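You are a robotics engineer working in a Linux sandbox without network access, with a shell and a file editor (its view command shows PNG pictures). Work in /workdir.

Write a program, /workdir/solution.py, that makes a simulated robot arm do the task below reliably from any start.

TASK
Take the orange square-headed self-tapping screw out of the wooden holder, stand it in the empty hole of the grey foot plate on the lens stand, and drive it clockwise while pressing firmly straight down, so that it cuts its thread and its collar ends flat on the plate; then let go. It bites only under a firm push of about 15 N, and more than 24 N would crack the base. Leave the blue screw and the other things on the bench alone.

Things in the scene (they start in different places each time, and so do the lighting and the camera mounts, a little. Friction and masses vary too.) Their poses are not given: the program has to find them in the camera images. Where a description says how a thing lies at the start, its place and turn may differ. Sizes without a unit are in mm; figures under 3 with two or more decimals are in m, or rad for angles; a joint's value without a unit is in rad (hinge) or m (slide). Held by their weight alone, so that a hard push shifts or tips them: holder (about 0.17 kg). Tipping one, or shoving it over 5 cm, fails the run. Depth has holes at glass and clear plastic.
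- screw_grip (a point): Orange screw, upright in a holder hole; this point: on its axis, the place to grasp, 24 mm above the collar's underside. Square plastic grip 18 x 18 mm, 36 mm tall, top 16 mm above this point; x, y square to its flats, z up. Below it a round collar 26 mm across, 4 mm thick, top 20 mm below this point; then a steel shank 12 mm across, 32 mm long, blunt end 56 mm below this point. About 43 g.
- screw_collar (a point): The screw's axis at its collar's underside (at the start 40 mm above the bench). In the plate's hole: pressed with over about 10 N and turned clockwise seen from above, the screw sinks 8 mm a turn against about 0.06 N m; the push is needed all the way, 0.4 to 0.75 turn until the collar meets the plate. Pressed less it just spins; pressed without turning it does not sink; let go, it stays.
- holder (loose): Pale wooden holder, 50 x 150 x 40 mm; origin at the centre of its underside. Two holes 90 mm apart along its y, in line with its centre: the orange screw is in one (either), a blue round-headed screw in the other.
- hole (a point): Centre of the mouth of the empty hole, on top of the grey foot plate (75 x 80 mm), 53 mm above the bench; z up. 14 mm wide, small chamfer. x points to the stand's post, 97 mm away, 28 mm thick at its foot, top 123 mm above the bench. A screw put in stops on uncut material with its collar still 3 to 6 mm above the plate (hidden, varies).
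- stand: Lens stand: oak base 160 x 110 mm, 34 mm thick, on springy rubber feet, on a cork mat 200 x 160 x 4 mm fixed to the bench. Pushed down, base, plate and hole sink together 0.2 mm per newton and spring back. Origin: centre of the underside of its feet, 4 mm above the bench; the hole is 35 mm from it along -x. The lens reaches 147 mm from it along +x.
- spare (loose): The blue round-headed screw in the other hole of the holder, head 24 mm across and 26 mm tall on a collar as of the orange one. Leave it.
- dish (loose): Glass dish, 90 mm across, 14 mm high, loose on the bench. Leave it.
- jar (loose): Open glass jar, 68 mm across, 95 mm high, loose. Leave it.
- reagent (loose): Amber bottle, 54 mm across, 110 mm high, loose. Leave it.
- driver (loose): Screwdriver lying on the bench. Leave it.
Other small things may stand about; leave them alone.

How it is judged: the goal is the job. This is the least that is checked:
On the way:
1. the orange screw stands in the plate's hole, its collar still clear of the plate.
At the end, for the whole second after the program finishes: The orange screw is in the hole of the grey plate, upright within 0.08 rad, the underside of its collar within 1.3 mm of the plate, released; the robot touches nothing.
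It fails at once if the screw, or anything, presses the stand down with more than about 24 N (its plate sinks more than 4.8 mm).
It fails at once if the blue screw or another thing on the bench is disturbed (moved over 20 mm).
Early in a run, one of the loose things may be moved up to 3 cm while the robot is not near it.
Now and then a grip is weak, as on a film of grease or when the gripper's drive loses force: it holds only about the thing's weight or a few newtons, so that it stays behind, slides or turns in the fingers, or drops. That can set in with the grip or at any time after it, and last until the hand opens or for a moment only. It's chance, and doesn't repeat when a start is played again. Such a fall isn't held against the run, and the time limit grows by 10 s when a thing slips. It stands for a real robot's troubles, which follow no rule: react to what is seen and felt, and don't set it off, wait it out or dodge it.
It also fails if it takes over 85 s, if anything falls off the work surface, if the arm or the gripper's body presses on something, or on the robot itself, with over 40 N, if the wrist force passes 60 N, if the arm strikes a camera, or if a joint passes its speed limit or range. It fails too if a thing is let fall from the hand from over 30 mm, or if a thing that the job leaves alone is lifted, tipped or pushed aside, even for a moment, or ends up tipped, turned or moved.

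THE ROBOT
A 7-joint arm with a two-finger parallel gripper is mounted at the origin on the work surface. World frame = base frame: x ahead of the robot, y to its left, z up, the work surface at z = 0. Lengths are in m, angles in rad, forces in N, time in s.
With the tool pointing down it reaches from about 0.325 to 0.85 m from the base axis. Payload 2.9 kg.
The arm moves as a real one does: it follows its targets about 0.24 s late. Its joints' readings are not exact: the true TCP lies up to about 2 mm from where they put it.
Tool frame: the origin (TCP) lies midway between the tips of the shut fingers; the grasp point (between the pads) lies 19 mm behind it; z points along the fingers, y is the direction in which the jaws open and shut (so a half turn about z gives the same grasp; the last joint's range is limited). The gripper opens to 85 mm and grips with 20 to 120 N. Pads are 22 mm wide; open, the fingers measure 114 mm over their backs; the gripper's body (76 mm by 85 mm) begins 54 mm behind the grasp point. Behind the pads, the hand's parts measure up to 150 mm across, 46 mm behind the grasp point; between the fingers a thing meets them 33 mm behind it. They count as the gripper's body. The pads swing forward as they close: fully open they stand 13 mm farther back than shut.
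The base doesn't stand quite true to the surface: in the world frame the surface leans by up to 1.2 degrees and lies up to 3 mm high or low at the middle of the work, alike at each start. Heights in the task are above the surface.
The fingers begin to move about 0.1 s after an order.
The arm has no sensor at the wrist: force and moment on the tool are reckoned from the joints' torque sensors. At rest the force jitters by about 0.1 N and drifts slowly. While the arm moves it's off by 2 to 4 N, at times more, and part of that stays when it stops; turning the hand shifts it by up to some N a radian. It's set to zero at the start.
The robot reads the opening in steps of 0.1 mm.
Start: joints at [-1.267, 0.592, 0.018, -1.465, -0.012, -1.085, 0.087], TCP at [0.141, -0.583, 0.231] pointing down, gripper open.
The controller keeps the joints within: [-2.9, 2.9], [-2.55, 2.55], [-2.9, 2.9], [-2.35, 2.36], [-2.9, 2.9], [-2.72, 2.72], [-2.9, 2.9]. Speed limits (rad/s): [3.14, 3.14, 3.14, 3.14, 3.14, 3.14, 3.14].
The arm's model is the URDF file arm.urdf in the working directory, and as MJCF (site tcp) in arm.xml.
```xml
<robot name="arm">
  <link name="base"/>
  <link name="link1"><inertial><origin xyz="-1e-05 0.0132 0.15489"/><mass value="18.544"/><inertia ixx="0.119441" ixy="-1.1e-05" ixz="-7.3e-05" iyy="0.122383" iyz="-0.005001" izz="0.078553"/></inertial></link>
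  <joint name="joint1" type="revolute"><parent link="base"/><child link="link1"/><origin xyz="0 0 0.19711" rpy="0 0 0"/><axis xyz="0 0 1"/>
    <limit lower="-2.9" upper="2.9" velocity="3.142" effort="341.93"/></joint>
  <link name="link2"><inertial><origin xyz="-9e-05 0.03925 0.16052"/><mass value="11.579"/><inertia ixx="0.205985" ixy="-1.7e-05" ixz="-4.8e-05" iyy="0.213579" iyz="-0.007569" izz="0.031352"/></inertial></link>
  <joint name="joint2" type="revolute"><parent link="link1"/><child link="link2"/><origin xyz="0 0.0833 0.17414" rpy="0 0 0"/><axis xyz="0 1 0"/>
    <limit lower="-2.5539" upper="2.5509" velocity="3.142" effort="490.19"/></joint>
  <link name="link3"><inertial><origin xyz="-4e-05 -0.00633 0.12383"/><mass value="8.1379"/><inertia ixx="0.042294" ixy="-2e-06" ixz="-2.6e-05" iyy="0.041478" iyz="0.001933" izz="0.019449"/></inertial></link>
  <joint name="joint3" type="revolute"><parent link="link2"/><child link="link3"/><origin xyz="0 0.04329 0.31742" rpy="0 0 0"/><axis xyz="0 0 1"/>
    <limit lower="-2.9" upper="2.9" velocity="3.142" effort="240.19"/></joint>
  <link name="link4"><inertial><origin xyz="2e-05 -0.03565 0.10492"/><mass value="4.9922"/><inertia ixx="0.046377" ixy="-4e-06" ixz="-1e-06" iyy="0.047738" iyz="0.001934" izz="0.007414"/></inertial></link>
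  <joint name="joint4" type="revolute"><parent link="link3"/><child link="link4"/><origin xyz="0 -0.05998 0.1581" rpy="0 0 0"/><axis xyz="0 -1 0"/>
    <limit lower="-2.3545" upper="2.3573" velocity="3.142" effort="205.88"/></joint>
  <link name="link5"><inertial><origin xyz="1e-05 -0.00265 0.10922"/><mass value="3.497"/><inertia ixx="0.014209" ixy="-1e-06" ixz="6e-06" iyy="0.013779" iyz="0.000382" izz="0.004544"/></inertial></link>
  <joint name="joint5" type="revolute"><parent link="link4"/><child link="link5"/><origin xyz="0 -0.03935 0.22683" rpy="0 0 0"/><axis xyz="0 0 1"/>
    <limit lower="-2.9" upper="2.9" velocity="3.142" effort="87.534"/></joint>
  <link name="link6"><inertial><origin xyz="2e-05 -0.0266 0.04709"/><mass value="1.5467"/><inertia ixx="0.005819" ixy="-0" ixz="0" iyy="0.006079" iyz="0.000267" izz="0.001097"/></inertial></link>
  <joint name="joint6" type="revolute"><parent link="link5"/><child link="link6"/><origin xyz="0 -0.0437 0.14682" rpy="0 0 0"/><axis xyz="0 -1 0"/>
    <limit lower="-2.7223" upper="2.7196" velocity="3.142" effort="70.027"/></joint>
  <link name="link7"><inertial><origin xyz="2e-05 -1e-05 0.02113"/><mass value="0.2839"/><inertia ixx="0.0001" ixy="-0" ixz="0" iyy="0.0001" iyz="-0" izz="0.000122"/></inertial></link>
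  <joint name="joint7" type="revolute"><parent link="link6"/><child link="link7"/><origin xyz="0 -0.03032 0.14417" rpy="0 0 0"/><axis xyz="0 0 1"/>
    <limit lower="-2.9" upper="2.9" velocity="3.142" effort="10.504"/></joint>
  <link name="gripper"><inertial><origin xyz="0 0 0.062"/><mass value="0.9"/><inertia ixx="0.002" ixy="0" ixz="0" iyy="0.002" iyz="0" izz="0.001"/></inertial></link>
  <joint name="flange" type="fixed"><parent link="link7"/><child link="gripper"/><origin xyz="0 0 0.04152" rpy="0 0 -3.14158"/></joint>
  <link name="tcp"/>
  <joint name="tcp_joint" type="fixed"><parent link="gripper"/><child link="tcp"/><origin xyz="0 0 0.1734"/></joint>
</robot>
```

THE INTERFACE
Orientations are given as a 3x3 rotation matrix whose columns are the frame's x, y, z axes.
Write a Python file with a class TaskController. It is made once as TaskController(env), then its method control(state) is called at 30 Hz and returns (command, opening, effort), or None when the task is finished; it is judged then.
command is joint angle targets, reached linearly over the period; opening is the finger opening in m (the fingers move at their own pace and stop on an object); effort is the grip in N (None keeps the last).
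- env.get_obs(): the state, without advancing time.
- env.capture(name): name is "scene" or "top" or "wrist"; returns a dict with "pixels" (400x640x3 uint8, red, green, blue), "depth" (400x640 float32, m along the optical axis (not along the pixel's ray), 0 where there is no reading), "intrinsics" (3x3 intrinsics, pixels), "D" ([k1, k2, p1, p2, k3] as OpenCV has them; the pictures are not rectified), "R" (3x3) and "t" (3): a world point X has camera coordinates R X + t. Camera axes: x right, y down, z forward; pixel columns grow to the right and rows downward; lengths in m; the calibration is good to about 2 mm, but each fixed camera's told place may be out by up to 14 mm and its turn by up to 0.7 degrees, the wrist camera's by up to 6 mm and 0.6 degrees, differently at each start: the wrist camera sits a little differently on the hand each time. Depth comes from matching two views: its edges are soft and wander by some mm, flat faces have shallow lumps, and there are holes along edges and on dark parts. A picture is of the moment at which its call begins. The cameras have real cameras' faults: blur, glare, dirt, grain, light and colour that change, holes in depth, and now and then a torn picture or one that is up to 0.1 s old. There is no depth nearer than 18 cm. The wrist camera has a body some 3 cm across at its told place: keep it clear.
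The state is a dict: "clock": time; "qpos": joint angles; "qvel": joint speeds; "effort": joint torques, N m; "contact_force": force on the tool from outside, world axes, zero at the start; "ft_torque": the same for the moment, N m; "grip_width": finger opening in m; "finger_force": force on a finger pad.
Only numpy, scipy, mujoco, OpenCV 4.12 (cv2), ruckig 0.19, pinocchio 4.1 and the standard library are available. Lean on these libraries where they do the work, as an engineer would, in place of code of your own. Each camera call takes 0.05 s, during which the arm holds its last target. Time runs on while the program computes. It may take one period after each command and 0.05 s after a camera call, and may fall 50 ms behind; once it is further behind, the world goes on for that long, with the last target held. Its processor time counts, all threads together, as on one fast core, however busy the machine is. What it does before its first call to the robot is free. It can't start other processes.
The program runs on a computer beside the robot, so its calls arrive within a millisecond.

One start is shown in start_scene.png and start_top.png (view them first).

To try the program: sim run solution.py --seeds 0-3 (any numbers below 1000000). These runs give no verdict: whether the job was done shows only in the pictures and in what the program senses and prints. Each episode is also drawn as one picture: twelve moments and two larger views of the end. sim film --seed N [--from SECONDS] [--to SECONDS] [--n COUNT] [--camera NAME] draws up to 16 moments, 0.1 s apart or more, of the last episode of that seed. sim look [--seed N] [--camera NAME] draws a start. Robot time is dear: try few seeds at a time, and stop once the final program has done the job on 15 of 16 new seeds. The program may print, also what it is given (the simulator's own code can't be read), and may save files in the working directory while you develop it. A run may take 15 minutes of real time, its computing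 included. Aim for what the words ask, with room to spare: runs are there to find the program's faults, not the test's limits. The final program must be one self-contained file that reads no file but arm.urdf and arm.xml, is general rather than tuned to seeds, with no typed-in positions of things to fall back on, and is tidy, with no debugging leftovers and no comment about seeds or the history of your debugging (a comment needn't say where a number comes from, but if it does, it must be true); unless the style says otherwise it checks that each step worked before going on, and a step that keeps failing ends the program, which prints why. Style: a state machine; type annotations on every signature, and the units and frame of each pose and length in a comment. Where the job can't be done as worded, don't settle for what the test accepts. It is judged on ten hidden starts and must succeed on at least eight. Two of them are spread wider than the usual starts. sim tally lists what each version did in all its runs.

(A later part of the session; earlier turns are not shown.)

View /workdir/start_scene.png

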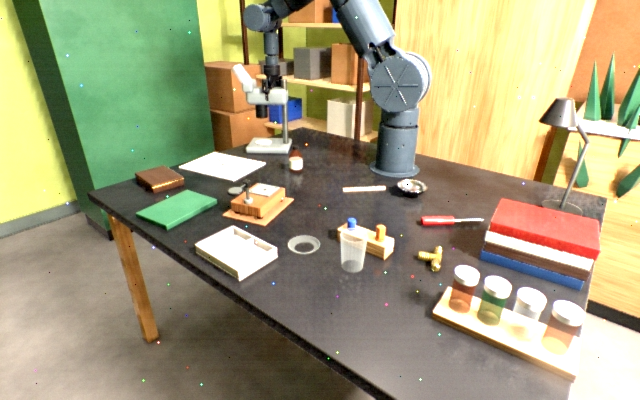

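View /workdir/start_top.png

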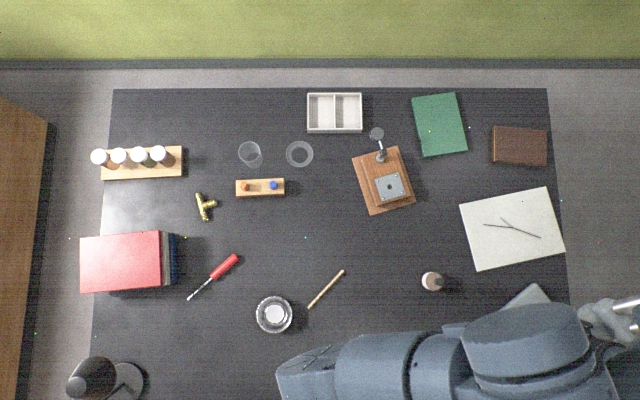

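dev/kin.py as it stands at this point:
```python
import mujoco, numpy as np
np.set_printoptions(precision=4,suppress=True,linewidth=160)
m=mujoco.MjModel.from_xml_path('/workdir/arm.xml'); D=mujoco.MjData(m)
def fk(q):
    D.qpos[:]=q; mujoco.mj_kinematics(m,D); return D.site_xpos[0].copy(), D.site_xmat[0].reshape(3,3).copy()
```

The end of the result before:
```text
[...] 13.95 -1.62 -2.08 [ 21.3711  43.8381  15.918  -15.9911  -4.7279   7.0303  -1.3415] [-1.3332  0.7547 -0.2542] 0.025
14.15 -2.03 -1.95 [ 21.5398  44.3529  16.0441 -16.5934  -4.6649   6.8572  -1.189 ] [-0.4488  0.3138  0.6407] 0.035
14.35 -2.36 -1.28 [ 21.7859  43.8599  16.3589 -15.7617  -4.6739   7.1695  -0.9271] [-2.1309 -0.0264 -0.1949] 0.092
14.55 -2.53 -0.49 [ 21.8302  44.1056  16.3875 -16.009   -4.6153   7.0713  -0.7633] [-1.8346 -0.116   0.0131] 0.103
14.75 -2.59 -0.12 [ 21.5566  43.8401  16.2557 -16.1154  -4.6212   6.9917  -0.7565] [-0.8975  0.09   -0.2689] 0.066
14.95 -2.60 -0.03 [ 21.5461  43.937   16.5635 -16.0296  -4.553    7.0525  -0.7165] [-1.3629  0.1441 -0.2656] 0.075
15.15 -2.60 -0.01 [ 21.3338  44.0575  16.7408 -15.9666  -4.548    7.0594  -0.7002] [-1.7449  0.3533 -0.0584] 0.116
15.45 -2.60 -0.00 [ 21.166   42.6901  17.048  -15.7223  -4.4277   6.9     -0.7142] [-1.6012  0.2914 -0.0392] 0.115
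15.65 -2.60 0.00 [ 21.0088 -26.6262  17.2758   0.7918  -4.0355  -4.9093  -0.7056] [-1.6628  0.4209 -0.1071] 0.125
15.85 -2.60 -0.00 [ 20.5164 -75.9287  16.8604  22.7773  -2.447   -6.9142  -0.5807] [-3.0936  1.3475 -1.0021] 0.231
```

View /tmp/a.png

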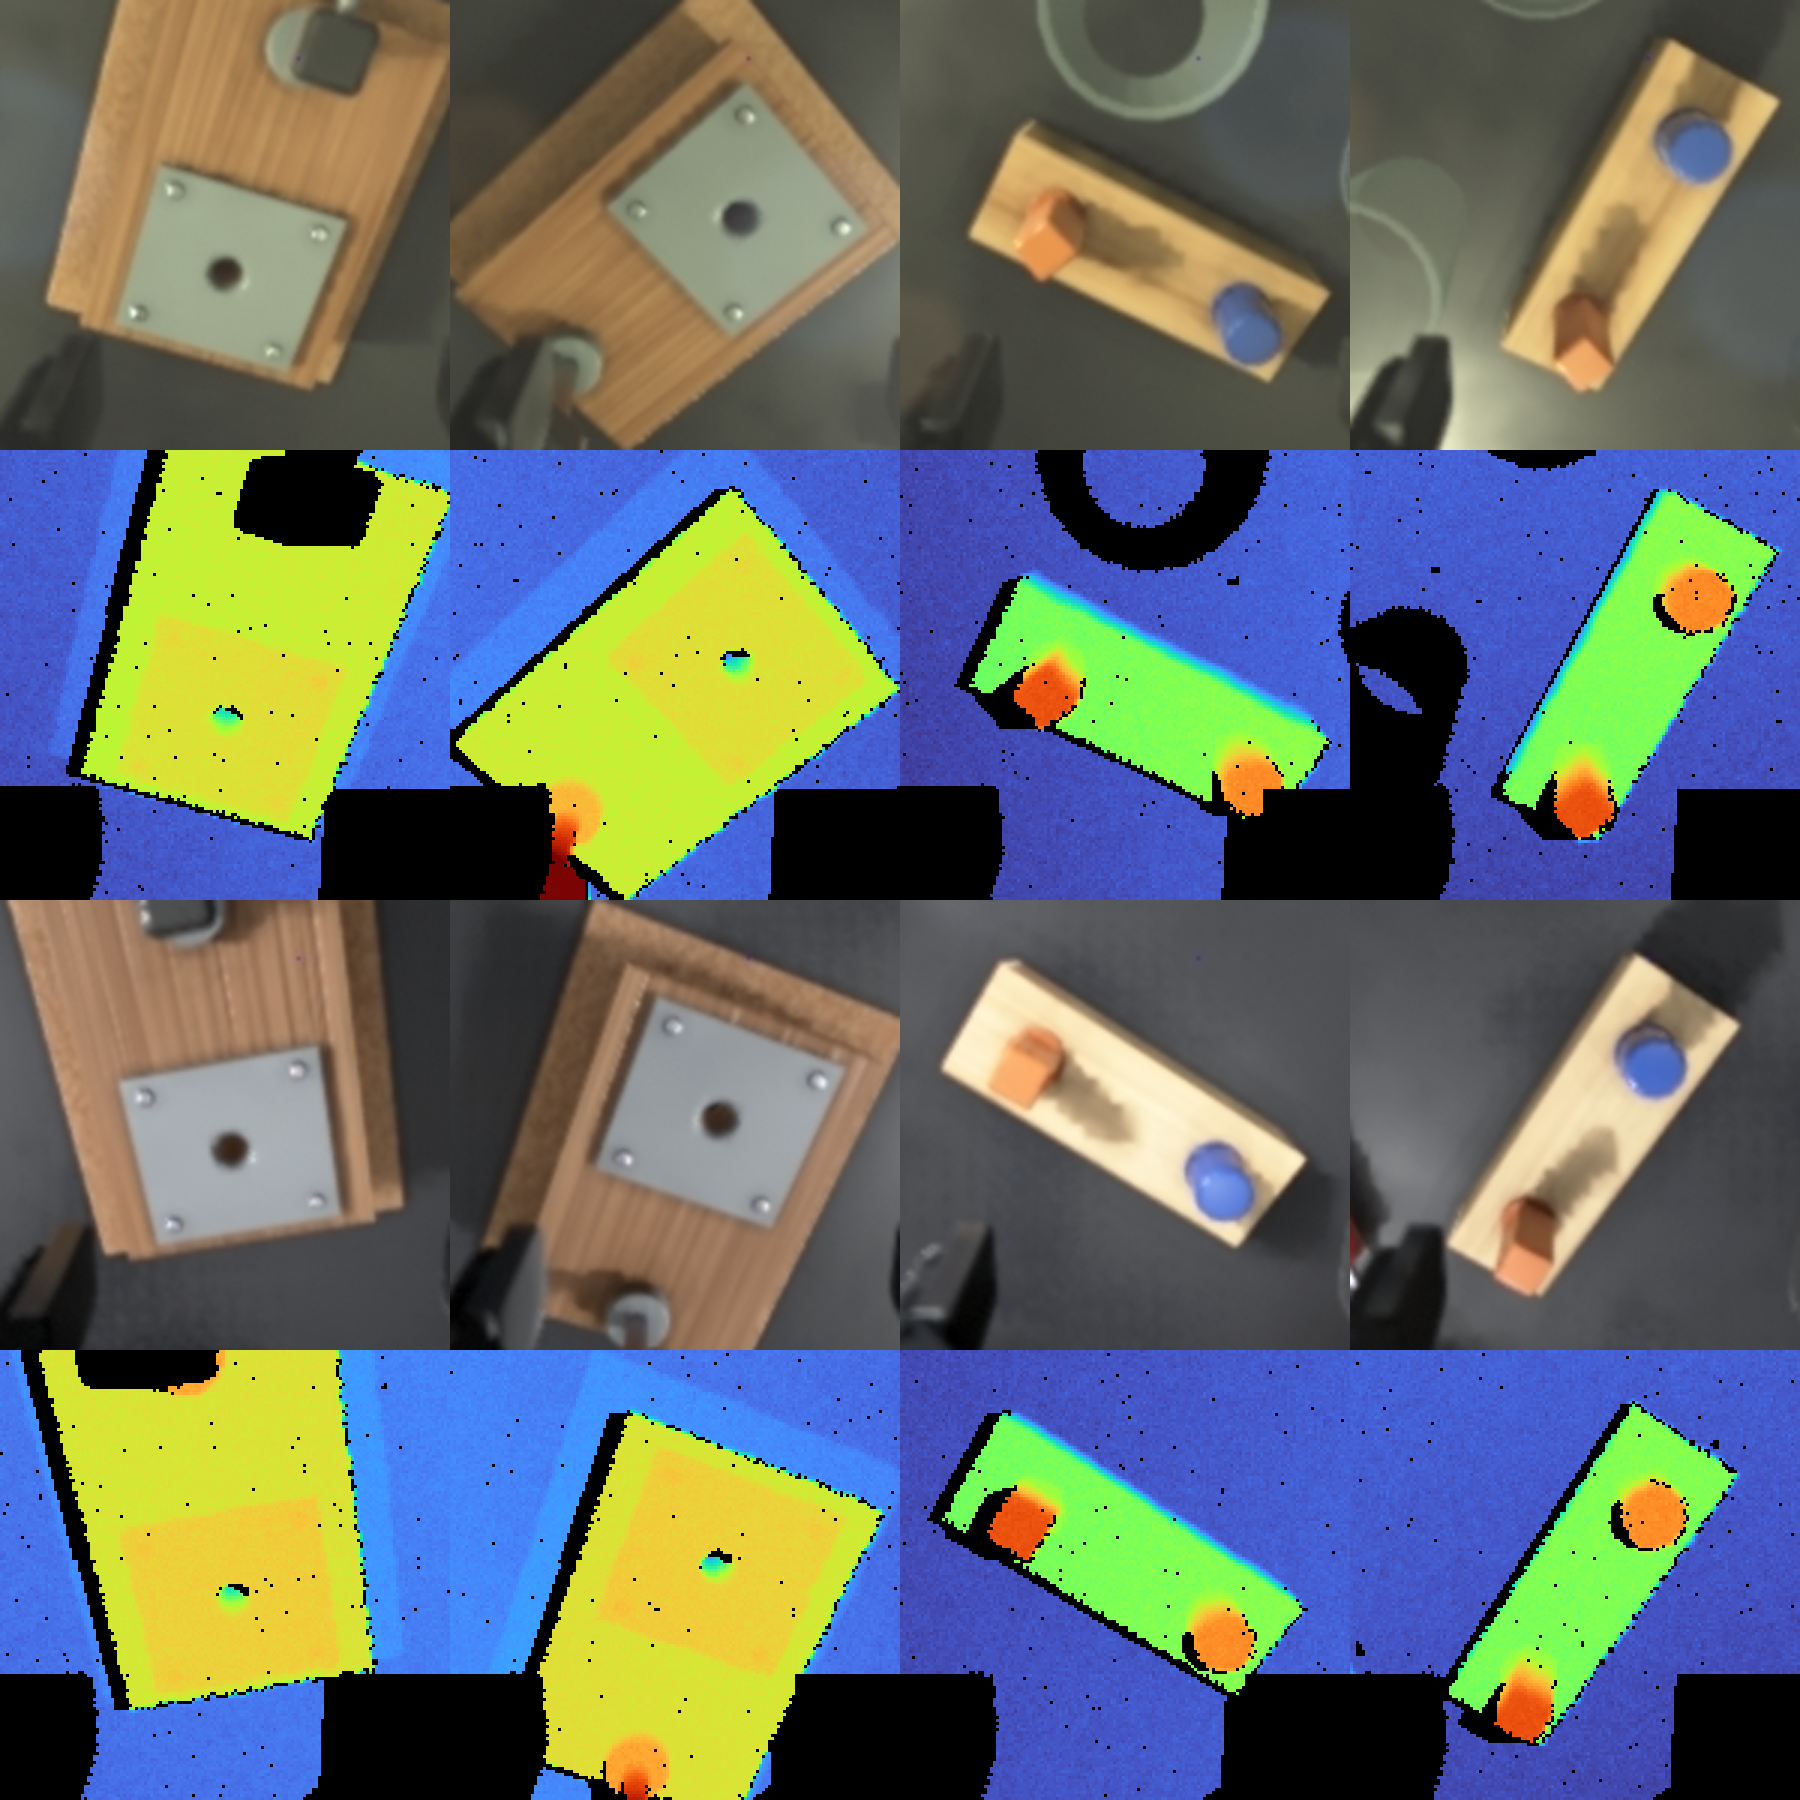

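```bash
cd /workdir/dev; cat > a3.py <<'E'
from kin import *
import pickle,cv2
from scipy.optimize import least_squares
from scipy.spatial.transform import Rotation as Rot
def cloud(c):
    v,u=np.mgrid[:400,:640];K=c['intrinsics']
    return np.dstack([(u-K[0,2])/K[0,0],(v-K[1,2])/K[1,1],np.ones((400,640))])*c['depth'][...,None]
def plane(P,tol):
    k=np.ones(len(P),bool)
    for t in (4*tol,2*tol,tol,tol):
        A=np.c_[P[:,:2],np.ones(len(P))]; w=np.linalg.lstsq(A[k],P[k,2],rcond=None)[0]; k=abs(A@w-P[:,2])<t
    return w,(A@w-P[:,2])[k].std()
for k in (0,1):
  log,pics=pickle.load(open(f'../data/p1_{k}.pkl','rb'))
  obs=[]
  for c in pics:
    if not c['tag'].startswith('stand'): continue
    X=(cloud(c)-c['t'])@c['R']; ok=c['depth']>0;p,R=fk(c['st']['qpos'])
    r=np.linalg.norm(X[...,:2]-p[:2],axis=2)
    w,s=plane(X[ok&(r<.3)&(abs(X[...,2])<.015)],.002)
    h=X[...,2]-X[...,:2]@w[:2]-w[2]
    k2=ok&(r<.05)&(abs(h-.053)<.002); hp=np.median(h[k2])
    g=np.arange(-80,81)*.0005; gx,gy=np.meshgrid(g+p[0],g+p[1]); G=np.dstack([gx,gy,gx*w[0]+gy*w[1]+w[2]+hp])
    C=G@c['R'].T+c['t']; uv=(C/C[...,2:])@c['intrinsics'].T
    im=cv2.remap(c['pixels'].astype('f4').mean(2),uv[...,0].astype('f4'),uv[...,1].astype('f4'),cv2.INTER_CUBIC)
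    yy,xx=np.mgrid[-26:27,-26:27]; T=np.clip((np.hypot(xx,yy)-14.5)/3+.5,0,1).astype('f4')
    sc=cv2.matchTemplate(im,T,cv2.TM_CCOEFF_NORMED); i,j=np.unravel_index(sc.argmax(),sc.shape)
    f=lambda a,b,c:(a-c)/(2*(a-2*b+c))
    H=G[i+26,j+26]+np.array([f(*sc[i,j-1:j+2]),f(*sc[i-1:i+2,j]),0])*.0005
    n=np.r_[-w[:2],1];n/=np.linalg.norm(n)
    print('%.2f'%c['st']['qpos'][6],w,'%.2f %.2f'%(s*1e3,hp*1e3),sc.max().round(3),H*1e3)
    obs.append((p,R,R.T@(H-p),R.T@n,R.T@(-c['R'].T@c['t']-p)))
  def res(x):
    o=[]
    for p,R,H,n,c in obs:
        dR=Rot.from_rotvec(x[3:6]).as_matrix()
        o+=list((R@(dR@(H-c)+c+x[:3])+p-x[6:9])/.0003)+list(((R@dR@n)[:2]-x[9:11])/.001)
    return np.r_[o,x[:3]/.004,x[3:6]/.007]
  s=least_squares(res,np.zeros(11),x_scale=.001);print(s.x*1e3);print(s.fun[:-6].reshape(-1,5)*[.3,.3,.3,1,1])
E
python3 a3.py
```

```text
0.00 [ 0.0099 -0.0213 -0.004 ] 0.90 52.83 0.957 [522.1986 -81.8237  55.7356]
0.00 [ 0.0096 -0.0214 -0.0041] 0.78 52.89 0.958 [522.7363 -80.9013  55.567 ]
0.00 [ 0.0095 -0.0214 -0.004 ] 0.78 52.87 0.958 [522.7389 -80.8885  55.5557]
2.60 [ 0.008  -0.0094 -0.0022] 0.78 52.86 0.954 [531.8772 -78.1839  55.7047]
2.60 [ 0.0082 -0.0094 -0.0022] 0.78 52.82 0.954 [531.8723 -78.1673  55.6727]
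0.90 [ 0.0051 -0.0183 -0.0013] 0.78 52.89 0.957 [524.5016 -76.9598  55.6795]
0.90 [ 0.0052 -0.0183 -0.0013] 0.78 52.87 0.958 [524.4962 -76.963   55.6623]
-0.90 [ 0.0149 -0.0197 -0.0069] 0.78 52.91 0.956 [524.7378 -84.5171  55.5071]
-0.90 [ 0.0149 -0.0197 -0.0069] 0.78 52.87 0.953 [524.731  -84.48    55.4777]
-2.60 [ 0.0146 -0.0104 -0.0059] 0.78 52.86 0.959 [532.0708 -83.0563  55.5975]
-2.60 [ 0.0145 -0.0104 -0.0059] 0.78 52.81 0.959 [532.0826 -83.0577  55.543 ]
[  4.7933   0.9129   0.0966   6.2577   0.5193  -0.4972 527.6607 -80.7394  55.3954 -10.5865  15.1655]
[[-0.418  -0.3124  0.1654 -0.2851 -0.047 ]
 [ 0.0144 -0.006   0.0049  0.0605  0.0161]
 [ 0.0168  0.0063 -0.0072  0.0884 -0.0126]
 [ 0.0591 -0.1411 -0.0155  0.1543  0.0368]
 [ 0.0537 -0.124  -0.0476  0.0329  0.0567]
 [ 0.033  -0.0021  0.0126  0.0002 -0.0042]
 [ 0.0287 -0.0044 -0.0045 -0.0377  0.0066]
 [ 0.0192  0.1872  0.0046 -0.0653 -0.1044]
 [ 0.0113  0.2252 -0.0247 -0.0449 -0.0435]
 [ 0.0853  0.0869 -0.0166  0.0293  0.0607]
 [ 0.0964  0.0843 -0.0712  0.0674  0.0347]]
0.00 [ 0.0074 -0.0116  0.0015] 0.89 52.85 0.947 [ 525.1228 -102.4646   59.4089]
0.00 [ 0.0075 -0.0115  0.0012] 0.77 52.82 0.956 [ 525.7967 -102.4484   59.0871]
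-0.00 [ 0.0074 -0.0115  0.0012] 0.77 52.85 0.956 [ 525.8064 -102.4454   59.1138]
2.60 [ 0.015  -0.0165 -0.0034] 0.78 52.86 0.959 [ 526.8129 -104.4416   59.0321]
2.60 [ 0.0149 -0.0165 -0.0034] 0.78 52.83 0.959 [ 526.8261 -104.4357   59.    ]
0.90 [ 0.0113 -0.0105 -0.0008] 0.78 52.86 0.956 [ 526.7905 -102.6469   59.1026]
0.90 [ 0.0114 -0.0105 -0.0008] 0.77 52.85 0.956 [ 526.7846 -102.6383   59.0796]
-0.90 [ 0.0057 -0.0154  0.0017] 0.77 52.81 0.95 [ 525.0098 -102.8808   59.0501]
-0.90 [ 0.0057 -0.0154  0.0017] 0.77 52.82 0.95 [ 525.0092 -102.8766   59.0684]
-2.60 [ 0.0114 -0.0198 -0.0019] 0.78 52.84 0.956 [ 525.8101 -104.6243   59.0138]
-2.60 [ 0.0113 -0.0198 -0.0019] 0.78 52.83 0.956 [ 525.8148 -104.625    59.0013]
[  -0.4246    0.3337    0.1145   -3.148     3.5046   -0.1349  526.0404 -103.5612   58.7476  -10.5001   15.112 ]
[[-0.3307 -0.3733  0.2796 -0.0508  0.0156]
 [ 0.0232  0.0119 -0.0408 -0.1155 -0.0785]
 [ 0.0324  0.0154 -0.014  -0.0404 -0.0811]
 [-0.0239 -0.0777  0.0004  0.0307  0.002 ]
 [-0.0107 -0.0715 -0.0316  0.0604  0.0286]
 [ 0.0536  0.0217 -0.0017 -0.0278 -0.0044]
 [ 0.048   0.03   -0.0248 -0.0781  0.0302]
 [-0.0049  0.2049 -0.0628  0.0608 -0.0447]
 [-0.0055  0.2092 -0.0446  0.0792 -0.0085]
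 [ 0.107   0.0151 -0.0237  0.0282  0.0897]
 [ 0.1115  0.0145 -0.0362  0.0532  0.0513]]
```

```bash
cd /workdir/dev; cat > part1.py <<'E'
"""Take the orange screw from its holder and drive it into the lens stand's foot plate.

Units are m, rad, N and s. Points and directions are in the world (robot base) frame unless a
comment names another one. A "height" is measured from the bench, which leans in that frame.
"""
from __future__ import annotations

from collections import Counter, deque
from collections.abc import Callable, Generator
from dataclasses import dataclass, replace
from enum import Enum, auto
from typing import Any

import cv2
import mujoco
import numpy as np
import ruckig
from scipy import ndimage
from scipy.optimize import least_squares
from scipy.spatial import cKDTree
from scipy.spatial.transform import Rotation

Array = np.ndarray
PERIOD = 1 / 30                 # s between commands

# The screw, m. Distances along its axis count from the collar's underside.
GRIP_SIDE = 0.018
GRIP_TOP = 0.040
COLLAR_TOP = 0.004
COLLAR_RADIUS = 0.013
SHANK_LENGTH = 0.032
SHANK_RADIUS = 0.006
LEAD = 0.008 / (2 * np.pi)      # m sunk per rad turned

# The holder and the stand, m. Sizes are along their own x and y.
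HOLDER_SIZE = (0.050, 0.150)
HOLDER_HEIGHT = 0.040
HOLDER_HOLE_Y = 0.045           # either hole, from the holder's centre
BASE_SIZE = (0.160, 0.110)
PLATE_SIZE = (0.075, 0.080)
PLATE_HEIGHT = 0.053
HOLE_X = -0.035                 # the hole, from the stand's centre
POST_X = HOLE_X + 0.097         # the post, from the stand's centre
HOLE_RADIUS = 0.007
STAND_STIFFNESS = 5000.0        # N/m, pushed straight down
GLASS_HEIGHT = 0.110            # the tallest glass thing on the bench
REACH = (0.28, 0.88)            # m from the base axis within which things are looked for


def unit(vector: Array) -> Array:
    return vector / np.linalg.norm(vector)


def wrap(angle: float, period: float) -> float:
    """The angle (rad) brought to within half a period (rad) of zero."""
    return (angle + period / 2) % period - period / 2


# ------------------------------------------------------------------------------ kinematics

@dataclass(frozen=True)
class Pose:
    """A pose of the hand, with its turn about the fingers given by the last joint."""
    point: Array    # TCP, m, world
    axis: Array     # tool z, unit vector, world
    spin: float     # last joint, rad; it grows clockwise seen from above the hand

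    def shifted(self, offset: Array) -> Pose:
        """The same pose moved by offset (m, world)."""
        return replace(self, point=self.point + offset)


class Arm:
    """Kinematics from arm.xml. Joint 3 is left where it starts, which fixes the elbow."""
    SOLVED = [0, 1, 3, 4, 5]

    def __init__(self) -> None:
        self.model = mujoco.MjModel.from_xml_path("arm.xml")
        self.data = mujoco.MjData(self.model)
        self.site = self.model.site("tcp").id

    def forward(self, joints: Array) -> tuple[Array, Array]:
        """TCP position (m) and tool orientation, world, for joint angles in rad."""
        self.data.qpos[:] = joints
        mujoco.mj_kinematics(self.model, self.data)
        return (self.data.site_xpos[self.site].copy(),
                self.data.site_xmat[self.site].reshape(3, 3).copy())

    def inverse(self, pose: Pose, guess: Array) -> Array | None:
        """Joint angles (rad) near the guess that give the pose; None if it is out of reach."""
        joints = np.append(guess[:6], pose.spin)
        linear, angular = np.zeros((3, 7)), np.zeros((3, 7))
        for _ in range(40):
            point, frame = self.forward(joints)
            across = frame[:, :2].T
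            error = np.append(pose.point - point, across @ np.cross(frame[:, 2], pose.axis))
            if np.abs(error).max() < 1e-6:
                return joints if np.all(np.abs(joints) < self.model.jnt_range[:, 1] - 0.03) else None
            mujoco.mj_comPos(self.model, self.data)
            mujoco.mj_jacSite(self.model, self.data, linear, angular, self.site)
            jacobian = np.vstack([linear, across @ angular])[:, self.SOLVED]
            step = np.linalg.lstsq(jacobian, error, rcond=1e-4)[0]
            joints[self.SOLVED] += step / max(1.0, np.abs(step).max() / 0.3)
        return None


# ------------------------------------------------------------------------------ perception

@dataclass(frozen=True)
class Plane:
    normal: Array   # unit vector, world, pointing up
    offset: float   # m: normal . x = offset on the plane

    def height(self, points: Array) -> Array:
        """Heights (m) of world points (m) over the plane."""
        return points @ self.normal - self.offset

    def at(self, xy: Array, height: float) -> Array:
        """World points (m) with the given world x, y (m) that lie at this height (m)."""
        z = (self.offset + height - xy[..., :2] @ self.normal[:2]) / self.normal[2]
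        return np.concatenate([xy[..., :2], z[..., None]], axis=-1)


class View:
    """One picture, with its depth as world points and the bench's plane fitted to them."""
    _rays: dict[bytes, Array] = {}

    def __init__(self, shot: dict[str, Any], eye: Array, frame: Array) -> None:
        """eye (m) and frame are the camera's position and orientation, world."""
        self.eye, self.frame = eye, frame
        self.intrinsics = np.asarray(shot["intrinsics"], float)
        self.distortion = np.asarray(shot["D"], float)
        self.colour = shot["pixels"].astype(np.float32)
        self.depth = shot["depth"]
        self.valid = self.depth > 0
        self.rays = self._camera_rays() @ frame.T.astype(np.float32)    # world, per m of depth
        self.points = self.rays * self.depth[..., None] + eye.astype(np.float32)
        self.bench = self._fit_bench()
        self.heights = np.where(self.valid, self.bench.height(self.points), np.nan)

    def _camera_rays(self) -> Array:
        key = self.intrinsics.tobytes()
        if key not in self._rays:
            rows, columns = np.indices(self.depth.shape, dtype=np.float32)
            pixels = np.dstack([columns, rows]).reshape(-1, 1, 2)
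            ideal = cv2.undistortPoints(pixels, self.intrinsics, self.distortion)
            self._rays[key] = np.dstack([ideal.reshape(*rows.shape, 2), np.ones_like(rows)])
        return self._rays[key]

    def _fit_bench(self) -> Plane:
        points = self.points[::3, ::3][self.valid[::3, ::3]].astype(float)
        near = np.linalg.norm(points[:, :2] - self.eye[:2], axis=1) < self.eye[2]
        points = points[near & (np.abs(points[:, 2]) < 0.035)]
        if len(points) < 300:
            return Plane(np.array([0.0, 0.0, 1.0]), 0.0)
        design = np.column_stack([points[:, :2], np.ones(len(points))])
        misfit = points[:, 2] - np.median(points[:, 2])
        for _ in range(6):
            keep = np.abs(misfit) < 3 * np.median(np.abs(misfit))
            fit = np.linalg.lstsq(design[keep], points[keep, 2], rcond=None)[0]
            misfit = points[:, 2] - design @ fit
        normal = unit(np.append(-fit[:2], 1.0))
        return Plane(normal, fit[2] * normal[2])

    def pixels_of(self, points: Array) -> Array:
        """Pixel column and row of world points (m); only for a camera without distortion."""
        local = (points - self.eye) @ self.frame
        return ((local / local[..., 2:]) @ self.intrinsics.T)[..., :2]

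    def sample(self, image: Array, points: Array) -> Array:
        """The image's values where a 2-D array of world points (m) appears."""
        return cv2.remap(image, self.pixels_of(points).astype(np.float32), None, cv2.INTER_CUBIC)

    def warmth(self) -> Array:
        """Per pixel, from -1 for blue through 0 for grey to 1 for orange."""
        red, blue = self.colour[..., 0], self.colour[..., 2]
        return (red - blue) / (red + blue + 20)

    def around(self, centre: Array, radius: float) -> Array:
        """Mask of pixels with depth that lie within radius (m) of centre (m, world) in x, y."""
        offset = self.points[..., :2] - centre[:2].astype(np.float32)
        return self.valid & (offset[..., 0] ** 2 + offset[..., 1] ** 2 < radius ** 2)


class PlanView:
    """Heights and colours of the bench as seen from above, on a grid in world x, y."""
    CELL = 0.005    # m
    CORNER = np.array([0.0, -REACH[1]])     # m, world x, y of the first cell

    def __init__(self, view: View) -> None:
        self.bench = view.bench
        shape = (round(REACH[1] / self.CELL), round(2 * REACH[1] / self.CELL))
        cells = np.rint((view.points[..., :2] - self.CORNER) / self.CELL).astype(int)
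        use = view.valid & np.all((cells >= 0) & (cells < shape), axis=-1) & (view.heights < 0.2)
        order = np.argsort(view.heights[use])
        index = tuple(cells[use][order].T)
        self.height = np.zeros(shape, np.float32)
        self.warmth = np.zeros(shape, np.float32)
        self.height[index] = view.heights[use][order]
        self.warmth[index] = view.warmth()[use][order]
        self.xy = np.dstack(np.indices(shape)) * self.CELL + self.CORNER
        radius = np.linalg.norm(self.xy, axis=-1)
        self.reachable = (radius > REACH[0]) & (radius < REACH[1])

    def level(self, height: float, tolerance: float) -> Array:
        """Per cell, 1 at this height (m), fading to 0 beyond the tolerance (m)."""
        return np.exp(-((self.height - height) / tolerance) ** 2)

    def mean(self, layer: Array, yaw: float, centre: tuple[float, float],
             size: tuple[float, float]) -> Array:
        """For a thing at each cell, turned by yaw (rad): the layer's mean over a rectangle
        whose centre and size (m) are given in the thing's frame."""
        dx, dy = np.mgrid[-22:23, -22:23] * self.CELL
        x, y = np.cos(yaw) * dx + np.sin(yaw) * dy, np.cos(yaw) * dy - np.sin(yaw) * dx
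        kernel = (np.abs(x - centre[0]) <= size[0] / 2) & (np.abs(y - centre[1]) <= size[1] / 2)
        return cv2.filter2D(layer.astype(np.float32), -1, (kernel / kernel.sum()).astype(np.float32))

    def best(self, score: Callable[[float], Array]) -> tuple[float, Array, float]:
        """Best score over all cells and yaws, with its world x, y (m) and its yaw (rad)."""
        found = []
        for yaw in np.arange(0, 2 * np.pi, np.pi / 12):
            scores = np.where(self.reachable, score(yaw), -np.inf)
            cell = np.unravel_index(scores.argmax(), scores.shape)
            found.append((float(scores[cell]), self.xy[cell], float(yaw)))
        return max(found, key=lambda entry: entry[0])


def find_stand(plan: PlanView) -> tuple[Array, Array] | None:
    """Rough place of the hole (m, world) and the direction from it to the post (world)."""
    top = plan.level(PLATE_HEIGHT - 0.002, 0.010)
    tall = ndimage.maximum_filter(plan.height > PLATE_HEIGHT + 0.025, 5)
    warmth = np.clip(plan.warmth, -0.1, 0.3)

    def score(yaw: float) -> Array:
        grey_plate = (plan.mean(warmth, yaw, (0.03, 0), (0.04, 0.09))
                      - plan.mean(warmth, yaw, (HOLE_X, 0), (0.05, 0.05)))
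        return (plan.mean(top, yaw, (0, 0), BASE_SIZE) + 1.5 * grey_plate
                + 0.3 * plan.mean(tall, yaw, (POST_X, 0), (0.015, 0.015)))

    value, centre, yaw = plan.best(score)
    if value < 0.8:
        return None
    to_post = np.array([np.cos(yaw), np.sin(yaw), 0.0])
    return plan.bench.at(centre + HOLE_X * to_post[:2], PLATE_HEIGHT), to_post


def find_holder_screw(plan: PlanView) -> Array | None:
    """Rough place (m, world) of the orange screw's top in the holder."""
    raised = (plan.height > HOLDER_HEIGHT - 0.012) & (plan.height < HOLDER_HEIGHT + 0.05)
    heads = ndimage.maximum_filter(raised & (plan.height > HOLDER_HEIGHT + 0.018), 3)
    warmth = np.clip(plan.warmth, -0.3, 0.3)

    def score(yaw: float) -> Array:
        ends = [((0, side * HOLDER_HOLE_Y), (0.016, 0.016)) for side in (1, -1)]
        outline = (2 * plan.mean(raised, yaw, (0, 0), HOLDER_SIZE)
                   - 2 * plan.mean(raised, yaw, (0, 0), (0.09, 0.19)))
        orange, blue = (plan.mean(warmth, yaw, *end) for end in ends)
        return outline + orange - blue + 0.2 * sum(plan.mean(heads, yaw, *end) for end in ends)

    value, centre, yaw = plan.best(score)
    if value < 1.0:
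        return None
    return plan.bench.at(centre + HOLDER_HOLE_Y * np.array([-np.sin(yaw), np.cos(yaw)]),
                         HOLDER_HEIGHT + GRIP_TOP)


def find_hole(view: View, guess: Array, radius: float) -> Array | None:
    """Centre of the hole's mouth (m, world): a dark disc on the plate, within radius (m) of
    the guess (m, world)."""
    on_plate = np.abs(view.heights - PLATE_HEIGHT) < 0.002
    nearby = on_plate & view.around(guess, 0.05)
    if nearby.sum() < 300:
        return None
    cell, half = 0.0005, 26     # m; cells from the template's centre to its edge
    span = round(radius / cell) + half
    grid = view.bench.at(np.dstack(np.mgrid[-span:span + 1, -span:span + 1]) * cell + guess[:2],
                         float(np.median(view.heights[nearby])))
    from_centre = np.hypot(*np.mgrid[-half:half + 1, -half:half + 1]) * cell
    disc = np.clip((from_centre - HOLE_RADIUS) / (3 * cell) + 0.4, 0, 1).astype(np.float32)
    match = cv2.matchTemplate(view.sample(view.colour.mean(axis=2), grid), disc, cv2.TM_CCOEFF_NORMED)
    rim = cv2.matchTemplate(view.sample(on_plate.astype(np.float32), grid), disc / disc.sum(), cv2.TM_CCORR)
    inner = np.where(rim > 0.5, match, 0)[1:-1, 1:-1]
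    if inner.max() < 0.7:
        return None
    i, j = np.add(np.unravel_index(inner.argmax(), inner.shape), 1)
    shift = [np.clip((a - c) / (2 * (a - 2 * b + c)), -1, 1)
             for a, b, c in (match[i - 1:i + 2, j], match[i, j - 1:j + 2])]
    return grid[i + half, j + half] + np.append(shift, 0) * cell


@dataclass(frozen=True)
class Head:
    """The square top of the screw standing upright."""
    centre: Array   # m, world
    yaw: float      # rad about world z, of a flat's normal
    height: float   # m over the bench


def find_head(view: View, guess: Array, radius: float, heights: tuple[float, float]) -> Head | None:
    """The upright screw's top, within radius (m) of the guess (m, world) and between two
    heights (m). Depth finds it; the edges in the picture place it."""
    band = view.around(guess, radius) & (view.heights > heights[0]) & (view.heights < heights[1])
    labels, _ = ndimage.label(band)
    warmth = view.warmth()
    tops = []
    for label in np.flatnonzero(np.bincount(labels[band]) > 60):
        blob = labels == label
        level = np.percentile(view.heights[blob], 70)
        face = blob & (np.abs(view.heights - level) < 0.002)
        area = np.sum(view.depth[face] ** 2) / view.intrinsics[0, 0] ** 2
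        if 0.5 < area / GRIP_SIDE ** 2 < 1.9 and np.median(warmth[face]) > 0.08:
            tops.append((np.median(warmth[face]), view.points[face], np.median(view.heights[face])))
    if not tops:
        return None
    _, points, height = max(tops, key=lambda top: top[0])
    middle = points[:, :2].mean(axis=0).astype(float)

    lab = cv2.cvtColor(view.colour / 255, cv2.COLOR_RGB2Lab) * np.float32([0.6, 1, 1])
    normals = np.repeat(np.arange(4) * np.pi / 2, 7)
    along = np.tile(np.linspace(-0.38, 0.38, 7), 4) * GRIP_SIDE

    def contrast(poses: Array) -> Array:
        """Colour step across the square's edges for rows of world x, y (m) and yaw (rad)."""
        angle = poses[:, 2:] + normals
        out, side = np.dstack([np.cos(angle), np.sin(angle)]), np.dstack([-np.sin(angle), np.cos(angle)])
        edge = poses[:, None, :2] + out * GRIP_SIDE / 2 + side * along[:, None]
        inside, outside = (view.sample(lab, view.bench.at(edge + out * d, height)) for d in (-8e-4, 8e-4))
        step = np.linalg.norm((inside - outside).reshape(len(poses), 4, 7, 3).mean(axis=2), axis=-1)
        return np.sqrt(step).sum(axis=1)

    best = np.append(middle, 0.0)
    for reach, turn, count in ((0.0025, np.pi / 4, 19), (0.0006, 0.1, 11)):
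        steps = np.linspace(-reach, reach, 9)
        poses = best + np.stack(np.meshgrid(steps, steps, np.linspace(-turn, turn, count)), -1).reshape(-1, 3)
        best = poses[contrast(poses).argmax()]
    return Head(view.bench.at(best[:2], height), float(best[2]), float(height))


@dataclass(frozen=True)
class Sighting:
    """The hole and the bench's normal as seen from one pose of the hand."""
    tcp: Array      # m, world
    tool: Array     # tool orientation, world
    hole: Array     # m, camera frame
    normal: Array   # unit vector, camera frame
    spread: float   # m, expected error of the hole's place


@dataclass(frozen=True)
class Mount:
    """Where the wrist camera sits on the hand."""
    eye: Array      # m, tool frame
    frame: Array    # camera orientation, tool frame


def calibrate(told: Mount, sightings: list[Sighting]) -> tuple[Mount, Array, Array, float]:
    """The mount that makes all sightings agree, then the hole (m, world), the bench's normal
    (world) and the worst disagreement left, in multiples of the expected error."""
    def mount_of(x: Array) -> Mount:
        return Mount(told.eye + x[:3], Rotation.from_rotvec(x[3:6]).as_matrix() @ told.frame)

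    def misfit(x: Array) -> Array:
        mount = mount_of(x)
        rows = [x[:3] / 0.004, x[3:6] / 0.007]
        for seen in sightings:
            rows.append((seen.tcp + seen.tool @ (mount.eye + mount.frame @ seen.hole) - x[6:9]) / seen.spread)
            rows.append(((seen.tool @ mount.frame @ seen.normal)[:2] - x[9:]) / (5 * seen.spread))
        return np.concatenate(rows)

    fit = least_squares(misfit, np.zeros(11), x_scale=0.001)
    return mount_of(fit.x), fit.x[6:9], unit(np.append(fit.x[9:], 1.0)), float(np.abs(fit.fun[6:]).max())
E
cat > t1.py <<'E'
import os,pickle,time; os.chdir('/workdir')
from part1 import *
import part1
np.set_printoptions(precision=4,suppress=True,linewidth=160)
arm=Arm()
def tv(c): return View(c,-c['R'].T@c['t'],c['R'].T)
ob=PlanView.best
def b(s,f):
    r=ob(s,f);print('   score',r[0]);return r
PlanView.best=b
for k in (0,1):
    c=pickle.load(open(f'data/p0_{k}.pkl','rb'))['top'];t=time.process_time();pl=PlanView(tv(c));print(find_stand(pl),find_holder_screw(pl),time.process_time()-t)
for k in (0,1):
    log,pics=pickle.load(open(f'data/p1_{k}.pkl','rb'))
    pl=PlanView(tv(pics[1]));h,_=find_stand(pl);s=find_holder_screw(pl);print(h,s)
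    pl=PlanView(tv(pics[2]));print(find_stand(pl),find_holder_screw(pl))
    S=[]
    for c in pics:
        if c['tag']!='stand':continue
        t=time.process_time();v=tv(c);H=find_hole(v,h,.04);p,R=arm.forward(c['st']['qpos']);t=time.process_time()-t
        told=Mount(R.T@(v.eye-p),R.T@v.frame);S.append(Sighting(p,R,v.frame.T@(H-v.eye),v.frame.T@v.bench.normal,.0002))
    M,H,n,w=calibrate(told,S);print(M.eye-told.eye,H,n,w,t)
    for c in pics:
        if not c['tag'].startswith('holder'):continue
        p,R=arm.forward(c['st']['qpos']);t=time.process_time();v=View(c,p+R@M.eye,R@M.frame);hd=find_head(v,s,.07,(.074,.086));print(hd,time.process_time()-t)
        f=v.around(hd.centre,.02)&(abs(v.heights-hd.height)<.002);print('    depth centroid',v.points[f].mean(0))
c=pics[0];v=tv(c);k=v.around(np.array([.2,-.58]),.2)&(v.points[...,2]>.1)
P=v.points[k]
for z in np.arange(.1,.5,.03):
    Q=P[abs(P[:,2]-z)<.015];print(round(z,2),len(Q),Q.min(0)[:2] if len(Q) else '',Q.max(0)[:2] if len(Q) else '')
E
python3 t1.py
```

View /workdir/pics/film_4_2.png

```text
   score 1.4970650672912598
   score 1.8274331092834473
(array([ 0.5362, -0.0809,  0.0675]), array([ 0.9659, -0.2588,  0.    ])) [0.615  0.22   0.0924] 0.594148767
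   score 1.4583327770233154
   score 1.8517485857009888
(array([ 0.5947, -0.1075,  0.0461]), array([0.866, 0.5  , 0.   ])) [0.5584 0.1615 0.0718] 0.5736290610000001
   score 1.4994089603424072
   score 1.7744927406311035
[ 0.5362 -0.0809  0.0676] [0.615  0.22   0.0925]
   score 1.5191757678985596
   score 1.4201021194458008
(array([ 0.5212, -0.0859,  0.056 ]), array([ 0.9659, -0.2588,  0.    ])) [0.595  0.21   0.0773]
[0.0047 0.0009 0.    ] [ 0.5277 -0.0807  0.0555] [-0.0105  0.0152  0.9998] 0.7912127981396511 0.019065297000000037
Head(centre=array([0.6073, 0.2171, 0.0795]), yaw=-0.4163323129985824, height=0.079651364832431) 0.10334139900000006
    depth centroid [0.61   0.2183 0.0795]
Head(centre=array([0.6088, 0.2188, 0.0795]), yaw=-0.47633231299858236, height=0.07977626677390501) 0.027486002999999926
    depth centroid [0.61   0.2184 0.0795]
Head(centre=array([0.6087, 0.2188, 0.0795]), yaw=-0.47633231299858236, height=0.07980103467974253) 0.029748331000000405
    depth centroid [0.61   0.2182 0.0796]
Head(centre=array([0.609 , 0.2196, 0.0796]), yaw=-0.4835987755982989, height=0.07995276480023777) 0.02519354199999979
    depth centroid [0.6098 0.2176 0.0796]
Head(centre=array([0.6088, 0.2198, 0.0795]), yaw=-0.5035987755982989, height=0.07976846752547391) 0.024964591999999897
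    depth centroid [0.6098 0.2172 0.0795]
   score 1.4207913875579834
   score 1.7885726690292358
[ 0.53   -0.11    0.0626] [0.41   0.28   0.0802]
   score 1.5355641841888428
   score 1.4262288808822632
(array([ 0.525 , -0.1   ,  0.0595]), array([1., 0., 0.])) [0.415  0.285  0.0812]
[-0.0004  0.0004  0.    ] [ 0.5261 -0.1035  0.0588] [-0.0105  0.0151  0.9998] 0.6726557715391185 0.017235447000000015
Head(centre=array([0.407 , 0.2884, 0.0796]), yaw=0.22179938779914934, height=0.0798495952981774) 0.02756757299999979
    depth centroid [0.407  0.289  0.0795]
Head(centre=array([0.4044, 0.2882, 0.0793]), yaw=0.01999999999999999, height=0.07980015727800921) 0.026787178999999384
    depth centroid [0.4073 0.289  0.0793]
Head(centre=array([0.4046, 0.2881, 0.0794]), yaw=0.01999999999999999, height=0.07988086366878404) 0.025648110000000557
    depth centroid [0.4074 0.289  0.0793]
Head(centre=array([0.4073, 0.29  , 0.0793]), yaw=0.11453292519943298, height=0.07976177694798917) 0.02563935900000036
    depth centroid [0.4075 0.2883 0.0792]
Head(centre=array([0.4072, 0.2899, 0.0793]), yaw=0.1272664625997165, height=0.07977991833777148) 0.0252298789999994
    depth centroid [0.4079 0.2883 0.0793]
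0.1 12 [ 0.0874 -0.5547] [ 0.1263 -0.521 ]
0.13 17 [ 0.094  -0.5486] [ 0.1323 -0.5188]
0.16 42 [ 0.0892 -0.6514] [ 0.2087 -0.522 ]
0.19 65 [ 0.0932 -0.6394] [ 0.2081 -0.5241]
0.22 100 [ 0.0991 -0.743 ] [ 0.2319 -0.5128]
0.25 275 [ 0.1081 -0.7184] [ 0.2449 -0.5017]
0.28 333 [ 0.0201 -0.7392] [ 0.2554 -0.5041]
0.31 218 [ 0.0514 -0.7118] [ 0.258  -0.5288]
0.34 146 [ 0.0794 -0.7161] [ 0.2595 -0.554 ]
0.37 157 [ 0.1089 -0.746 ] [ 0.2693 -0.5473]
0.4 84 [ 0.1231 -0.6883] [ 0.2574 -0.5472]
0.43 63 [ 0.0707 -0.6231] [ 0.1706 -0.5464]
0.46 84 [ 0.0433 -0.6486] [ 0.178  -0.5468]
0.49 78 [ 0.1198 -0.6198] [ 0.1785 -0.5508]
```

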